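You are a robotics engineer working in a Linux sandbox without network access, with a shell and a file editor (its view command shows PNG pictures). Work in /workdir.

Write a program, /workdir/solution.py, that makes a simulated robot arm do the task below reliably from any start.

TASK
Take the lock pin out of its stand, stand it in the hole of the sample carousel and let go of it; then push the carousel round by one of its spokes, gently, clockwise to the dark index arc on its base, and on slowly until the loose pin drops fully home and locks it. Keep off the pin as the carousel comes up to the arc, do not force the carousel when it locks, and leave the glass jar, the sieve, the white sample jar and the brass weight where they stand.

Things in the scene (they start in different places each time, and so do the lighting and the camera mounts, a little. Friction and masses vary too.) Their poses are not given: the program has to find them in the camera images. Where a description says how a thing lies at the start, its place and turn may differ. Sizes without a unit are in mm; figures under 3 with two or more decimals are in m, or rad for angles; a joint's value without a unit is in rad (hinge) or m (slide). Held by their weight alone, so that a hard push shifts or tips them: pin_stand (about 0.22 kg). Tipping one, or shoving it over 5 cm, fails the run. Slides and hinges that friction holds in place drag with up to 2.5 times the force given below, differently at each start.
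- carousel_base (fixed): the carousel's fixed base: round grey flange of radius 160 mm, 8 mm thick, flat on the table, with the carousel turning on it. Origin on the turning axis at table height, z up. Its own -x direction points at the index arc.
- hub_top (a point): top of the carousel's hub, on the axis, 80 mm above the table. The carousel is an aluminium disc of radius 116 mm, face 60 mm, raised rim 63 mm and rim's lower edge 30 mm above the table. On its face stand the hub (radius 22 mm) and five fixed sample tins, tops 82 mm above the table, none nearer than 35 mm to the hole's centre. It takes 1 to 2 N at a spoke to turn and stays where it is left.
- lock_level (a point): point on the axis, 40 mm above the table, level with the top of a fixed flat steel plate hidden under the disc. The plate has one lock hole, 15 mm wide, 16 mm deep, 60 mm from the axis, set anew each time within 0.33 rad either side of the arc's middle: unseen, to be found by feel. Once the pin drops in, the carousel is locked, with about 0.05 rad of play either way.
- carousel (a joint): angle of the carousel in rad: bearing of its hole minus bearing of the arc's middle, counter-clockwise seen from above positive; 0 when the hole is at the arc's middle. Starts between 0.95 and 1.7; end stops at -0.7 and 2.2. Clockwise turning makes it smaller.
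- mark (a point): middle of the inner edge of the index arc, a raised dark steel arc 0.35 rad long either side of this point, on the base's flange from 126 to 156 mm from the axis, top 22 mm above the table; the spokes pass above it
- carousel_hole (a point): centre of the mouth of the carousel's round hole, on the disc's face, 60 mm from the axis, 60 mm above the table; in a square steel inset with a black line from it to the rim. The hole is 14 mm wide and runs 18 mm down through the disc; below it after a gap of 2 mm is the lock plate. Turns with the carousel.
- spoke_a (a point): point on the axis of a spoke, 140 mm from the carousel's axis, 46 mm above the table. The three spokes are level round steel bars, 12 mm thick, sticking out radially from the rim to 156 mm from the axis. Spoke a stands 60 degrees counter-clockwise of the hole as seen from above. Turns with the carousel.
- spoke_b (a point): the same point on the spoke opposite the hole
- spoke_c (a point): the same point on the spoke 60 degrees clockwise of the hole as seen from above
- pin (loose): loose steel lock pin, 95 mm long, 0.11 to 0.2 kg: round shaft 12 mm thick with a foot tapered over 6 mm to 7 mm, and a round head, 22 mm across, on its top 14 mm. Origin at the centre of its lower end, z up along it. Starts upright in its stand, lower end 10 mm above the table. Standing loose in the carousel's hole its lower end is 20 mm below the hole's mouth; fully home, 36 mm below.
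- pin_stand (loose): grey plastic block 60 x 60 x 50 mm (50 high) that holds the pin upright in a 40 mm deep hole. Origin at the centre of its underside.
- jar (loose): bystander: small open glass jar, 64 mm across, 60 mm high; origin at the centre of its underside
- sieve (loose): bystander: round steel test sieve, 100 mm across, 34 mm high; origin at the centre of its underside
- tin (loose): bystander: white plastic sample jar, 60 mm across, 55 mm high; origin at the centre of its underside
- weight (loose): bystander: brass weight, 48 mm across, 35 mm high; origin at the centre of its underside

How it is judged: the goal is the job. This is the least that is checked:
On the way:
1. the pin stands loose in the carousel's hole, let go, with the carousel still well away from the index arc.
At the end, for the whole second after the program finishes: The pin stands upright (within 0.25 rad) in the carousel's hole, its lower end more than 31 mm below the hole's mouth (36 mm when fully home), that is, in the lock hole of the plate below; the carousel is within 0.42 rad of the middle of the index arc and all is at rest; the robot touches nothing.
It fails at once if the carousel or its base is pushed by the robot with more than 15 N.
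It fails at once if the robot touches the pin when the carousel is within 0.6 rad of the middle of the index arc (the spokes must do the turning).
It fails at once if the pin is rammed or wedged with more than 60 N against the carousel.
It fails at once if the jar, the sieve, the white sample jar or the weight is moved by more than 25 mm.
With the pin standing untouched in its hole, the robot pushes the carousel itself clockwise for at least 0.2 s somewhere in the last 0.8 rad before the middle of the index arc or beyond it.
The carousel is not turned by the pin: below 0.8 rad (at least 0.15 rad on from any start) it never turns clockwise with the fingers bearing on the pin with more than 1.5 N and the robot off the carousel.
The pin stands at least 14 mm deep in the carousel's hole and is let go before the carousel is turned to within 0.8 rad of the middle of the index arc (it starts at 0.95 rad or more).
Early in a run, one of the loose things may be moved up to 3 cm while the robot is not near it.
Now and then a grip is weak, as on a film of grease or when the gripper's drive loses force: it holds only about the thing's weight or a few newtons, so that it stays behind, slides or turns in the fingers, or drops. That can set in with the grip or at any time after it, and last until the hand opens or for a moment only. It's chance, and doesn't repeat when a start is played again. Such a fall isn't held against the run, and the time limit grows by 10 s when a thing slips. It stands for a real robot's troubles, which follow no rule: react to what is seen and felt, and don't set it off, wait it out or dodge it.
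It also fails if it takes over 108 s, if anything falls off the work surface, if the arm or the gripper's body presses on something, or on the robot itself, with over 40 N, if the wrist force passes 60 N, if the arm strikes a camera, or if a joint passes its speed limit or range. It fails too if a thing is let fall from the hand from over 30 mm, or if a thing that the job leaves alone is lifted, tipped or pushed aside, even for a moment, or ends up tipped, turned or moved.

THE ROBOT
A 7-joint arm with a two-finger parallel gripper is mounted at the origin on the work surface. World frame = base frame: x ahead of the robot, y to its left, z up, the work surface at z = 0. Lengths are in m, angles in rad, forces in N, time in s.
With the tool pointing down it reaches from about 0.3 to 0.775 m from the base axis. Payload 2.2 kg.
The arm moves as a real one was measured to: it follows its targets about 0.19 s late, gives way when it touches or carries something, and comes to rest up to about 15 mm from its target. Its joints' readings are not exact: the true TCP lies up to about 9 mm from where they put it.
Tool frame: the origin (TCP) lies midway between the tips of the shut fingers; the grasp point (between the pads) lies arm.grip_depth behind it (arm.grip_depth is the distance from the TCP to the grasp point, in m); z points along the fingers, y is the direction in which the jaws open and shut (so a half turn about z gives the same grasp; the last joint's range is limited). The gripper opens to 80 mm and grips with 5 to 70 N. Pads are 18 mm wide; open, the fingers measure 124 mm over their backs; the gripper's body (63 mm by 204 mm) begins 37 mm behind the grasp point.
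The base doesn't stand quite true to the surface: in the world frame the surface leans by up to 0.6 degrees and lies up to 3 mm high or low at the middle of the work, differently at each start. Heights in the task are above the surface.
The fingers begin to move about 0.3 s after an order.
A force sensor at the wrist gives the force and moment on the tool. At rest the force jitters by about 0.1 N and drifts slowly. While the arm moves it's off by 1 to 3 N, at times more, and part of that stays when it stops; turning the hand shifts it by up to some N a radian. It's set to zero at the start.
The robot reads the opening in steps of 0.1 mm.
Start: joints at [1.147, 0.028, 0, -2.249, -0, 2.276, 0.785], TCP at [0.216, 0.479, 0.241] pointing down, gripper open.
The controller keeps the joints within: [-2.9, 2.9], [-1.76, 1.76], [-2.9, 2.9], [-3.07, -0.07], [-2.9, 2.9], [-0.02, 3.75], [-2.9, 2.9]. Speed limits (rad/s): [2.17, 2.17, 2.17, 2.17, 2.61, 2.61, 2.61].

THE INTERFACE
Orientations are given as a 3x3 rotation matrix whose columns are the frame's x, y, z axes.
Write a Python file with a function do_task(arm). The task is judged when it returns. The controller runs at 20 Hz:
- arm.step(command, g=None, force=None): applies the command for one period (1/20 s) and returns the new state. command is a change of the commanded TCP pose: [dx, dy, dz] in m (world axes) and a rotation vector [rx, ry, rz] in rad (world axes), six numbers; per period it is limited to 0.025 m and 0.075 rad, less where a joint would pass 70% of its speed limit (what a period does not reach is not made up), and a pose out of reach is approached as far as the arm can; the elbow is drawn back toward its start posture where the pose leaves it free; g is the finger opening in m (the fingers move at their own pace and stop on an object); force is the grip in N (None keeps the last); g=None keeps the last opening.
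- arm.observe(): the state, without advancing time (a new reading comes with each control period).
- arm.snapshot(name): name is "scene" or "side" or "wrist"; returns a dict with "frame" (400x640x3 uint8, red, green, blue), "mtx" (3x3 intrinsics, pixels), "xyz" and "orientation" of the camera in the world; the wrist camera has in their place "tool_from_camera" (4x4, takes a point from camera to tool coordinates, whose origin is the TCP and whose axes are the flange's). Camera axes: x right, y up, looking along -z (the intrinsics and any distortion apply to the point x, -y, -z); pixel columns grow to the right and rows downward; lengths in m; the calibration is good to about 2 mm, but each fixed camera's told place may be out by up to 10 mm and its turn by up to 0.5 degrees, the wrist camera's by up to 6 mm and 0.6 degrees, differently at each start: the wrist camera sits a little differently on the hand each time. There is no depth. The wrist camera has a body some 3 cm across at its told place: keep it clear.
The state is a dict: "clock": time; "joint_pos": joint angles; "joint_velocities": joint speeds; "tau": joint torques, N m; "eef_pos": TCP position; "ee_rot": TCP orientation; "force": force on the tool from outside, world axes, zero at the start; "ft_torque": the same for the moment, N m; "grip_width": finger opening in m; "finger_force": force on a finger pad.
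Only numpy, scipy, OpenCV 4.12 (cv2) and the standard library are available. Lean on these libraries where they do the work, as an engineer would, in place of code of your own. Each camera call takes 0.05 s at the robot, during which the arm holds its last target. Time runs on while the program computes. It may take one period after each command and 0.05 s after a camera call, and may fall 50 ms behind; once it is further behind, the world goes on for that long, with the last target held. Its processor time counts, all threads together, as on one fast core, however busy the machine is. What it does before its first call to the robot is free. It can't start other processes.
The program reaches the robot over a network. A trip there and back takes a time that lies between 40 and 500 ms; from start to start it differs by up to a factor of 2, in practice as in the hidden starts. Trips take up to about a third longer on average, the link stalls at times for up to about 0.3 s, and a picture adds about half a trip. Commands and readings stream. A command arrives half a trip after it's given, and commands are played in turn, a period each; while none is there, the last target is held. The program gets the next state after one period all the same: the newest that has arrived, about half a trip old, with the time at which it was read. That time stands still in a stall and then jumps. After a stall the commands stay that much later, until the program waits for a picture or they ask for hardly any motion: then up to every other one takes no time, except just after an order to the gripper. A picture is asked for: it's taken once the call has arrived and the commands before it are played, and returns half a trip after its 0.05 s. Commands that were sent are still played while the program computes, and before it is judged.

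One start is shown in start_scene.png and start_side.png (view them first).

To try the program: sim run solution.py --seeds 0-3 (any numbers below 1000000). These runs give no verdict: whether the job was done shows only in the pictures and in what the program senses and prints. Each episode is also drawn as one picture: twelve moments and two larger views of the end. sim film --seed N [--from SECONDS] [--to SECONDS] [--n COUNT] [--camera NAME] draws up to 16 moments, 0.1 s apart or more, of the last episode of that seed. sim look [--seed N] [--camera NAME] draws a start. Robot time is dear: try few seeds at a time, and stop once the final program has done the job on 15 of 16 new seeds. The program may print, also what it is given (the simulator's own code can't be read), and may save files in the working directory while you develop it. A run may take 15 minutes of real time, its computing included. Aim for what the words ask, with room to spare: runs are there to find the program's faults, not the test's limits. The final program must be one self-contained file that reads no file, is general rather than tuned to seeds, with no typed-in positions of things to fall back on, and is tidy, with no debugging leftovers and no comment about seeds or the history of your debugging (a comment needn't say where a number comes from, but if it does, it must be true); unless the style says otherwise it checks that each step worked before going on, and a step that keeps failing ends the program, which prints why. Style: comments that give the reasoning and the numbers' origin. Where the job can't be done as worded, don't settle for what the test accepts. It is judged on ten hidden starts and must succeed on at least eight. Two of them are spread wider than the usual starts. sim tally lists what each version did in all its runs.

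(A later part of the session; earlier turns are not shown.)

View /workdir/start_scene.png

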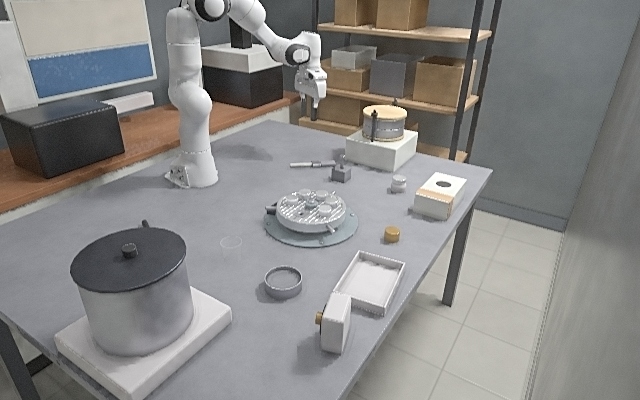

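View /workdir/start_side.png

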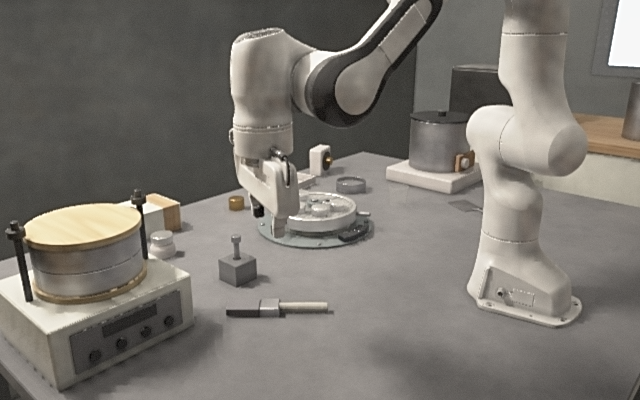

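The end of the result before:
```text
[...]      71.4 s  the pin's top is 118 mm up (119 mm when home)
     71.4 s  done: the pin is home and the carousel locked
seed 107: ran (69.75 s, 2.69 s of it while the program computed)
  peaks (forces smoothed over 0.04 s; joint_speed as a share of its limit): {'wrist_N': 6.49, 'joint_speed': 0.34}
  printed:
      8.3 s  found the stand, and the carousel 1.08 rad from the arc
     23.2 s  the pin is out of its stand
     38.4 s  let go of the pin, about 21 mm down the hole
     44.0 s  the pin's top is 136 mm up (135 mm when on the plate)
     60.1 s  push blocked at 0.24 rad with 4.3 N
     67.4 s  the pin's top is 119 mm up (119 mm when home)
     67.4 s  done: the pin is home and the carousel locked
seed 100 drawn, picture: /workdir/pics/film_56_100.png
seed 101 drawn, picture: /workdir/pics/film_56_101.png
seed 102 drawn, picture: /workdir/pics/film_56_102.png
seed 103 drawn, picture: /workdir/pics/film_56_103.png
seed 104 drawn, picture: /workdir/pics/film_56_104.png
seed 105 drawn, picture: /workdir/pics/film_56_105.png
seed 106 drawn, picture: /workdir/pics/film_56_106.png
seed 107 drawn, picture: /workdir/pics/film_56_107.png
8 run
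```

```bash
cd /workdir; sim run solution.py --seeds 108-115 | grep -v drawn; python3 - <<'E'
import cv2,glob,numpy as np
for name,R in(('v0.png',range(100,108)),('v1.png',range(108,116))):
    rows=[]
    for s in R:
        im=cv2.imread(glob.glob(f'/workdir/pics/film_*_{s}.png')[0])
        r=np.hstack([cv2.resize(im[:225,:300],(360,270)),cv2.resize(im[450:675,900:],(360,270)),cv2.resize(im[675:,:600],(360,270))])
        cv2.putText(r,str(s),(5,262),0,.7,(0,0,255),2);rows.append(r)
    cv2.imwrite('/workdir/'+name,np.vstack([np.hstack(rows[i:i+2]) for i in range(0,8,2)]))
E
sim film --seed 104 --from 48 --to 69 --n 6 --camera side; sim film --seed 106 --from 45 --to 66 --n 6 --camera side
```

View /workdir/v0.png

View /workdir/v1.png

```text
seed 108: ran (69.72 s, 2.43 s of it while the program computed)
  peaks (forces smoothed over 0.04 s; joint_speed as a share of its limit): {'wrist_N': 6.0, 'joint_speed': 0.26}
  printed:
      8.4 s  found the stand, and the carousel 1.30 rad from the arc
     20.4 s  the pin is out of its stand
     37.6 s  let go of the pin, about 22 mm down the hole
     43.4 s  the pin's top is 137 mm up (135 mm when on the plate)
     61.6 s  push blocked at 0.20 rad with 4.7 N
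     67.5 s  the pin's top is 118 mm up (119 mm when home)
     67.5 s  done: the pin is home and the carousel locked
seed 109: ran (90.6 s, 2.86 s of it while the program computed)
  peaks (forces smoothed over 0.04 s; joint_speed as a share of its limit): {'wrist_N': 6.28, 'joint_speed': 0.38}
  printed:
     22.8 s  found the stand, and the carousel 1.37 rad from the arc
     38.3 s  the pin is out of its stand
     53.5 s  let go of the pin, about 22 mm down the hole
     59.1 s  the pin's top is 136 mm up (135 mm when on the plate)
     81.5 s  push blocked at -0.05 rad with 4.5 N
     88.5 s  the pin's top is 118 mm up (119 mm when home)
     88.5 s  done: the pin is home and the carousel locked
seed 110: ran (74.08 s, 2.27 s of it while the program computed)
  peaks (forces smoothed over 0.04 s; joint_speed as a share of its limit): {'wrist_N': 5.89, 'joint_speed': 0.26}
  printed:
      8.7 s  found the stand, and the carousel 1.03 rad from the arc
     23.2 s  the pin is out of its stand
     40.7 s  let go of the pin, about 21 mm down the hole
     46.6 s  the pin's top is 136 mm up (135 mm when on the plate)
     65.1 s  push blocked at 0.06 rad with 4.0 N
     71.8 s  the pin's top is 120 mm up (119 mm when home)
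     71.8 s  done: the pin is home and the carousel locked
seed 111: ran (69.93 s, 2.16 s of it while the program computed)
  peaks (forces smoothed over 0.04 s; joint_speed as a share of its limit): {'wrist_N': 6.65, 'joint_speed': 0.34}
  printed:
      8.5 s  found the stand, and the carousel 1.14 rad from the arc
     21.5 s  the pin is out of its stand
     37.9 s  let go of the pin, about 20 mm down the hole
     43.5 s  the pin's top is 135 mm up (135 mm when on the plate)
     60.6 s  push blocked at 0.22 rad with 4.8 N
     67.9 s  the pin's top is 118 mm up (119 mm when home)
     67.9 s  done: the pin is home and the carousel locked
seed 112: ran (75.69 s, 2.4 s of it while the program computed)
  peaks (forces smoothed over 0.04 s; joint_speed as a share of its limit): {'wrist_N': 6.53, 'joint_speed': 0.38}
  printed:
      8.4 s  found the stand, and the carousel 1.19 rad from the arc
     21.8 s  the pin is out of its stand
     37.3 s  let go of the pin, about 20 mm down the hole
     43.5 s  the pin's top is 137 mm up (135 mm when on the plate)
     67.5 s  push blocked at -0.23 rad with 4.5 N
     73.5 s  the pin's top is 121 mm up (119 mm when home)
     73.5 s  done: the pin is home and the carousel locked
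seed 113: ran (72.92 s, 2.4 s of it while the program computed)
  peaks (forces smoothed over 0.04 s; joint_speed as a share of its limit): {'wrist_N': 5.9, 'joint_speed': 0.26}
  printed:
      8.0 s  found the stand, and the carousel 0.99 rad from the arc
     20.6 s  the pin is out of its stand
     36.1 s  let go of the pin, about 23 mm down the hole
     41.1 s  the pin's top is 111 mm up (135 mm when on the plate)
     64.4 s  push blocked at -0.28 rad with 4.9 N
     70.8 s  the pin's top is 118 mm up (119 mm when home)
     70.8 s  done: the pin is home and the carousel locked
seed 114: ran (79.13 s, 2.58 s of it while the program computed)
  peaks (forces smoothed over 0.04 s; joint_speed as a share of its limit): {'wrist_N': 5.98, 'joint_speed': 0.4}
  printed:
      8.2 s  found the stand, and the carousel 1.63 rad from the arc
     23.8 s  the pin is out of its stand
     42.5 s  let go of the pin, about 20 mm down the hole
     48.0 s  the pin's top is 136 mm up (135 mm when on the plate)
     70.7 s  push blocked at -0.04 rad with 4.4 N
     76.8 s  the pin's top is 118 mm up (119 mm when home)
     76.8 s  done: the pin is home and the carousel locked
seed 115: ran (76.25 s, 3.0 s of it while the program computed)
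  peaks (forces smoothed over 0.04 s; joint_speed as a share of its limit): {'wrist_N': 6.95, 'joint_speed': 0.35}
  printed:
      8.5 s  found the stand, and the carousel 1.12 rad from the arc
     22.6 s  the pin is out of its stand
     39.0 s  let go of the pin, about 19 mm down the hole
     44.8 s  the pin's top is 137 mm up (135 mm when on the plate)
     66.9 s  push blocked at -0.12 rad with 5.4 N
     73.5 s  the pin's top is 118 mm up (119 mm when home)
     73.5 s  done: the pin is home and the carousel locked
8 run
picture: /workdir/pics/part_3_104.png
picture: /workdir/pics/part_4_106.png
```

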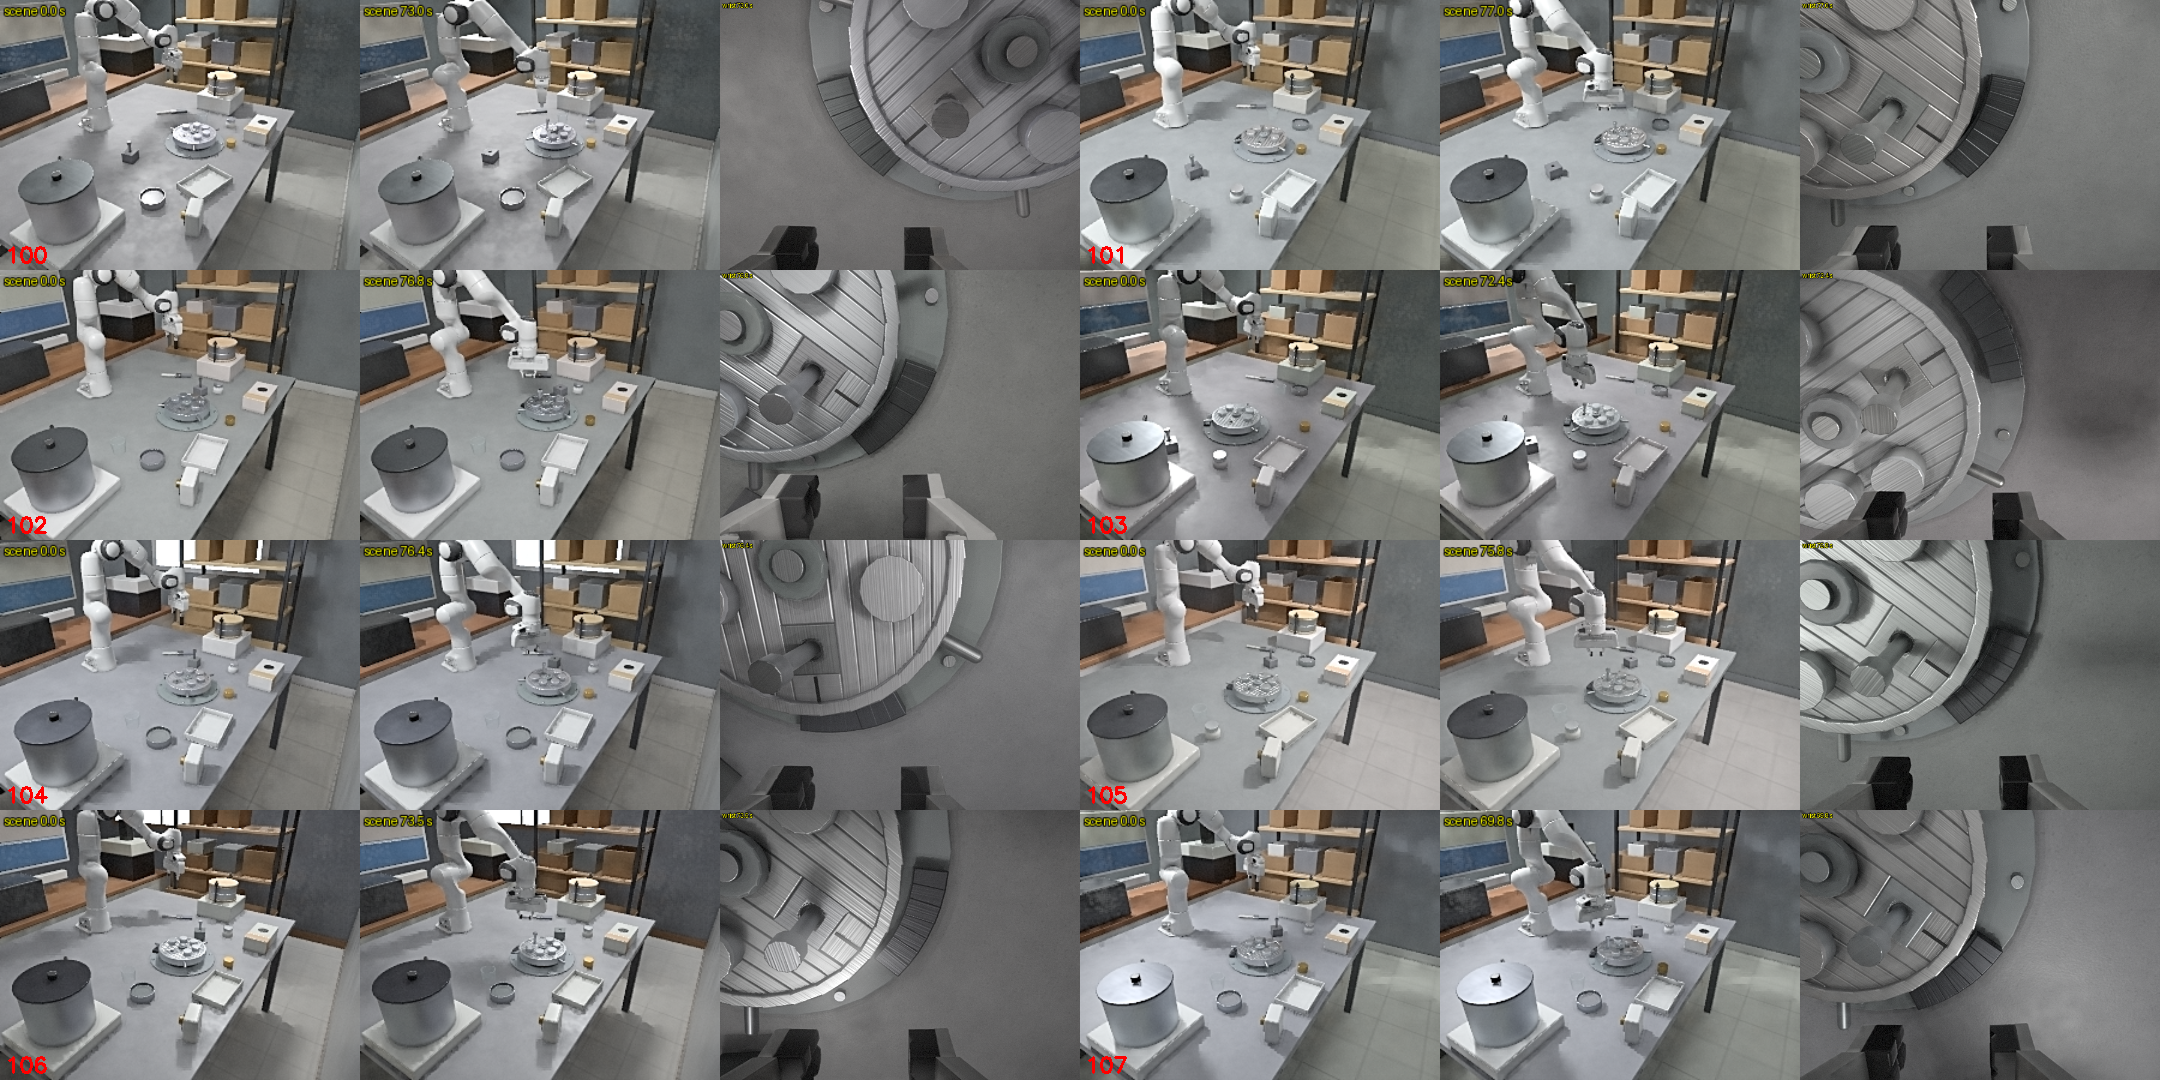

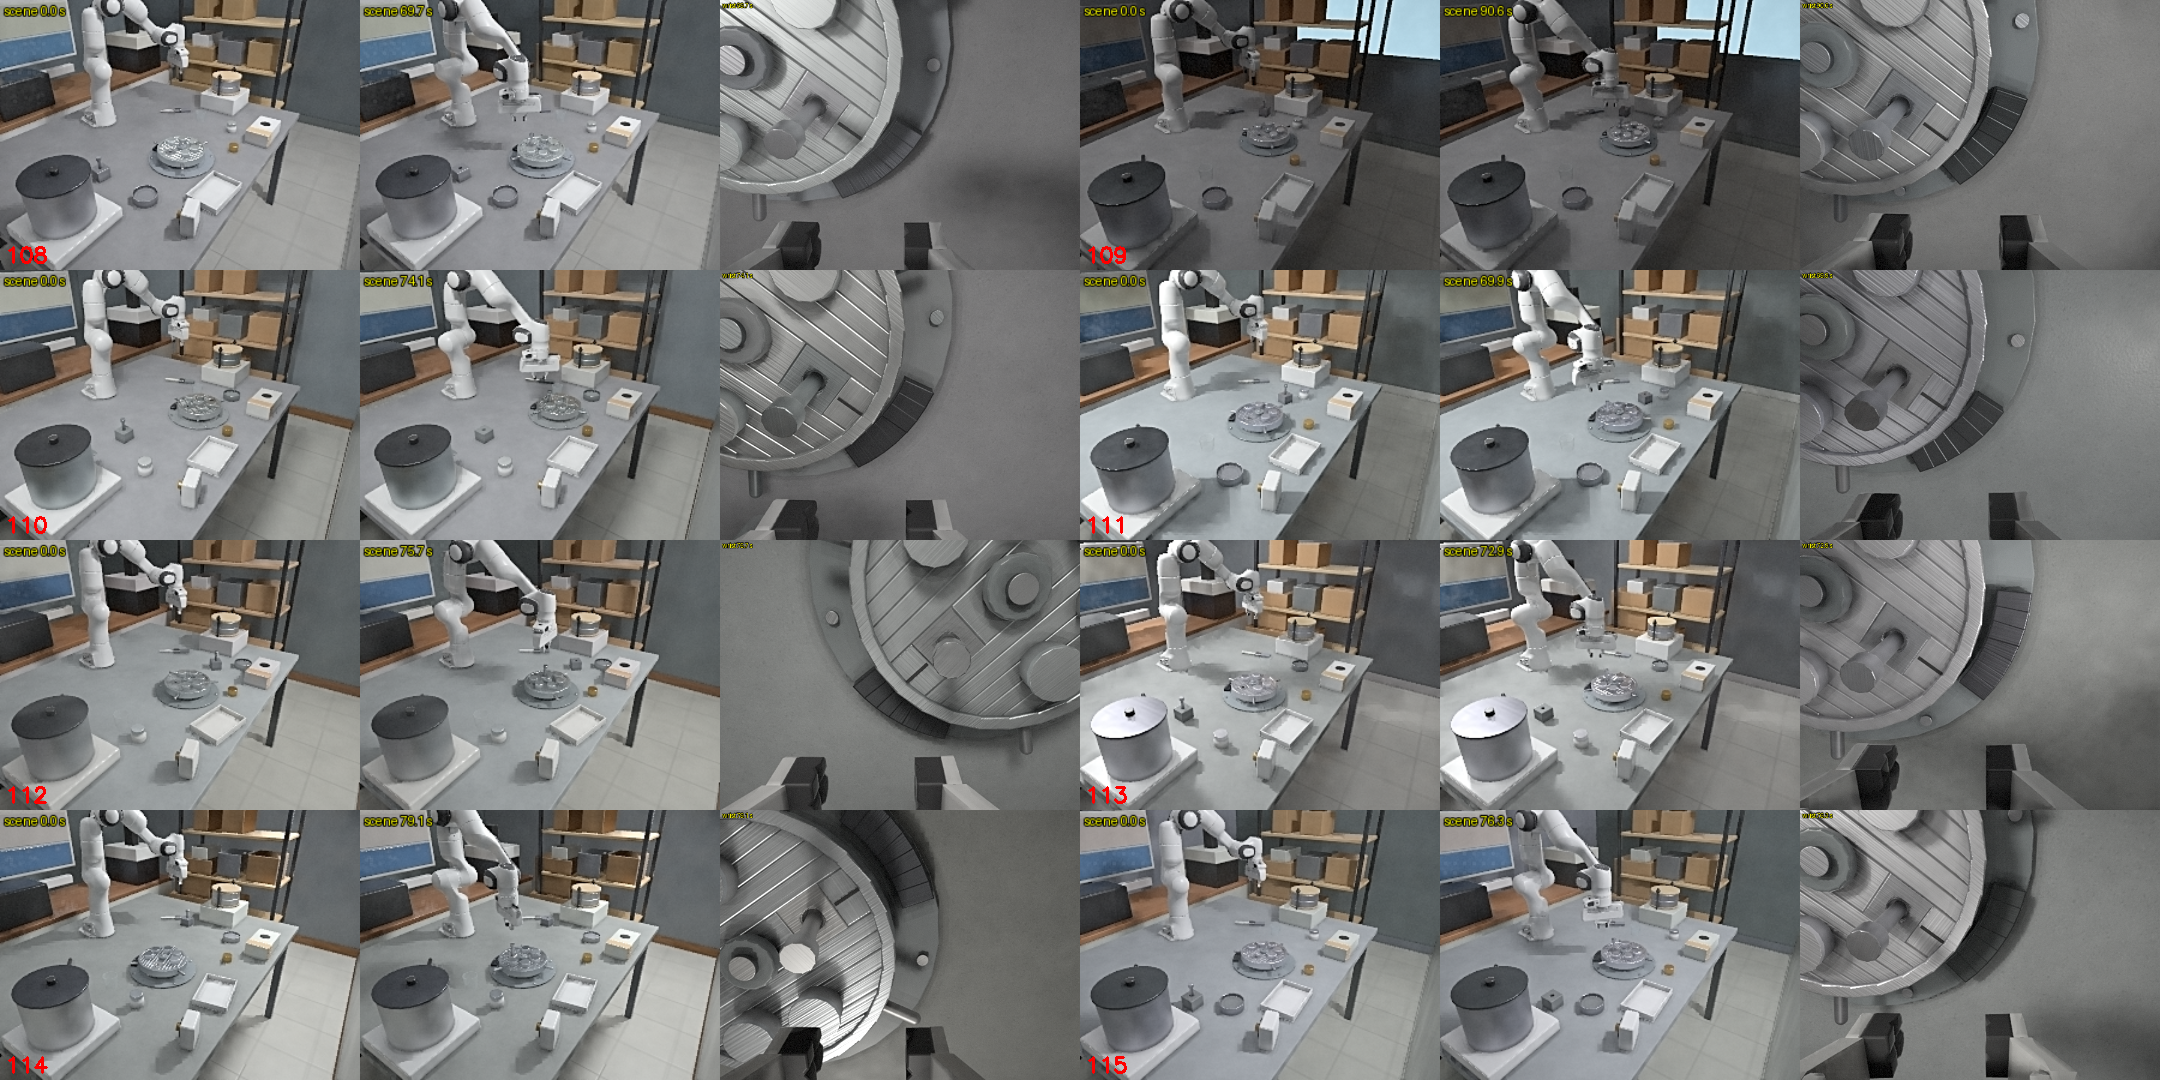

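View /workdir/pics/part_3_104.png

View /workdir/pics/part_4_106.png

```bash
cd /workdir && md5sum solution.py && sim tally | tail -40; grep -nE "open\(|imwrite|seed|np\.save|np\.load" solution.py; sed -n 1,40p solution.py
```

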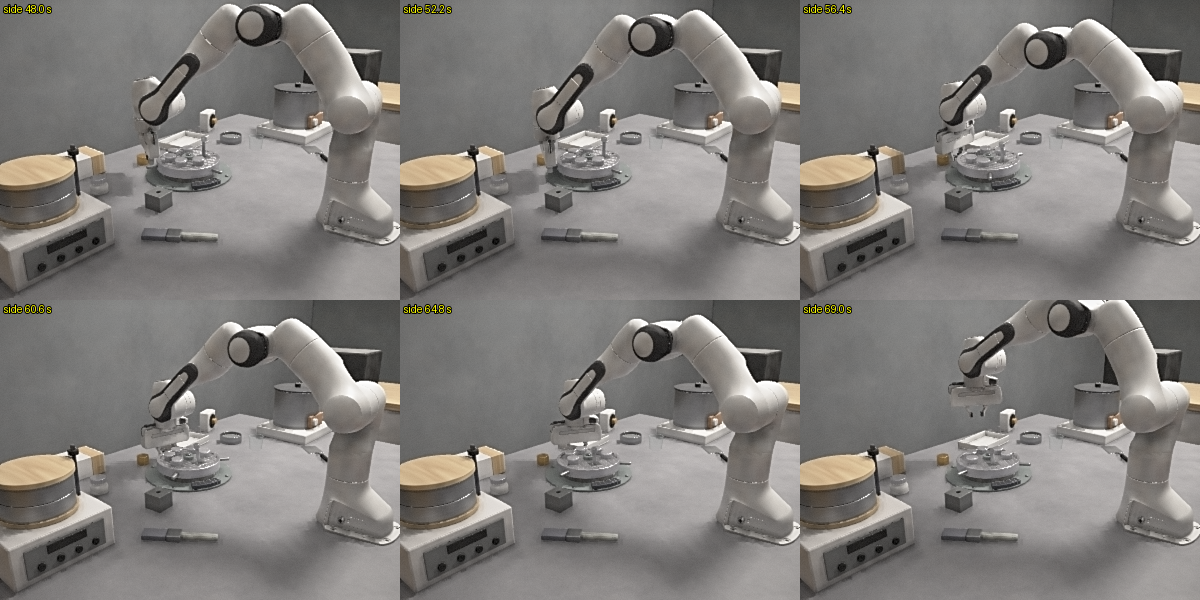

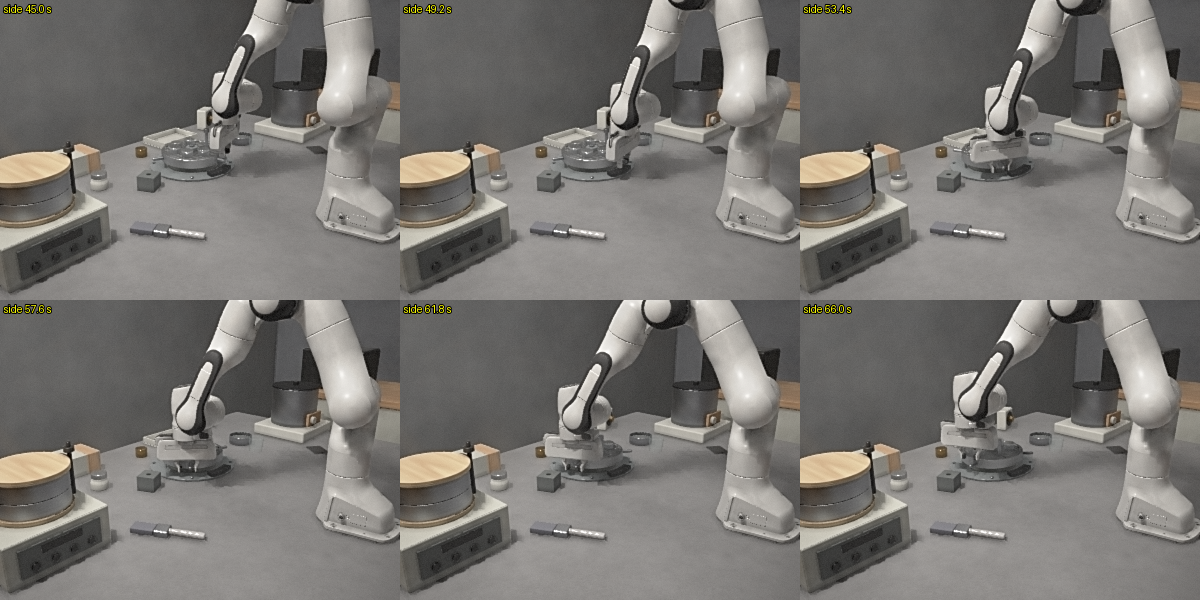

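```text
1dd012b4df3ded23f52c66ff9c28fd02  solution.py
versions 1-1: 3 runs
version 2, probe2.py: 8 runs, on seeds 0-7; peak wrist force 2 N, highest fall 0 mm, largest shift of a thing to be left alone 0 mm
version 3, probe3.py: 1 runs, on seeds 0; peak wrist force 1 N, highest fall 0 mm, largest shift of a thing to be left alone 0 mm
version 4, probe4.py: 2 runs, on seeds 0-1; peak wrist force 17 N, highest fall 0 mm, largest shift of a thing to be left alone 9 mm
version 5, run.py: 2 runs, on seeds 0-1; peak wrist force 4 N, highest fall 0 mm, largest shift of a thing to be left alone 0 mm
version 6, run.py: 3 runs, on seeds 0-2; peak wrist force 7 N, highest fall 4 mm, largest shift of a thing to be left alone 0 mm
version 7, run.py: 8 runs, on seeds 2-9; peak wrist force 8 N, highest fall 5 mm, largest shift of a thing to be left alone 1 mm
version 8, run.py: 6 runs, on seeds 3,7,10-13; peak wrist force 8 N, highest fall 5 mm, largest shift of a thing to be left alone 0 mm
version 9, run.py: 8 runs, on seeds 13-20; peak wrist force 7 N, highest fall 5 mm, largest shift of a thing to be left alone 0 mm
version 10, run.py: 2 runs, on seeds 15,18; peak wrist force 6 N, highest fall 3 mm, largest shift of a thing to be left alone 1 mm
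version 11, run.py: 3 runs, on seeds 15,17,19; peak wrist force 7 N, highest fall 4 mm, largest shift of a thing to be left alone 0 mm
version 12, run.py: 2 runs, on seeds 15-16; peak wrist force 6 N, highest fall 4 mm, largest shift of a thing to be left alone 0 mm
version 13, solution.py as it stands: 16 runs, on seeds 100-115; peak wrist force 7 N, highest fall 5 mm, largest shift of a thing to be left alone 0 mm
"""Stand the lock pin in the carousel's hole and turn the carousel until the pin drops home.

Everything is measured with the wrist camera, by fitting the known outlines of the parts to
picture edges, and measured again from close by just before it is touched. The errors of the
joint readings are then nearly the same for the look and for the move, and drop out.
Units are m, rad, N and s. Poses are in the frame that the joint readings give.
"""
import cv2
import numpy as np
from scipy.optimize import least_squares
from scipy.spatial.transform import Rotation

cv2.setNumThreads(1)

DT = 0.05
UP = np.array([0.0, 0.0, 1.0])

# From the task's description.
FACE_Z, RIM_Z, HUB_Z, TIN_Z, ARC_Z, SPOKE_Z, PLATE_Z = 0.060, 0.063, 0.080, 0.082, 0.022, 0.046, 0.040
RIM_R, FLANGE_R, HOLE_AT = 0.116, 0.160, 0.060
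ARC_HALF, LOCK_SPREAD, LOCK_DEPTH = 0.35, 0.33, 0.016
STAND_Z, STAND_HALF = 0.050, 0.030
PIN_LENGTH, SHAFT_R, TAPER, HEAD_R = 0.095, 0.006, 0.006, 0.011
HEAD_IN_STAND_Z = 0.010 + PIN_LENGTH
HEAD_LOOSE_Z = PLATE_Z + PIN_LENGTH
HEAD_HOME_Z = HEAD_LOOSE_Z - LOCK_DEPTH

# Measured in wrist pictures. The tins' bearings count from the hole, the flange bolts' from the arc.
RIM_INNER_R, TIN_AT, TIN_R, CAP_R = 0.106, 0.068, 0.021, 0.010  # the cap is the hub's top
TIN_BEARINGS = np.radians([75.0, 127.5, 180.0, -127.5, -75.0])
BOLT_AT, BOLT_R, BOLT_Z = 0.146, 0.006, 0.012
BOLT_BEARINGS = np.radians([45.0, 135.0, -135.0, -45.0])
HEAD_TOP_R, HOLE_DARK_R = 0.0106, 0.0082  # the head's top face, and the hole's dark spot

# The pads take the shaft just under the head, where they have their whole length on it. The
# head's top must then lie between about 28 mm behind the TCP (head on the pads) and 42 mm (the palm).
HEAD_IN_HAND = 0.036
# How far the held pin sticks out. By where it met the plate, this was 57 to 64 mm as grasped and
# 68 mm after sliding in a weak grip until its head sat on the pads; take the middle.
STICK_OUT = 0.063
```

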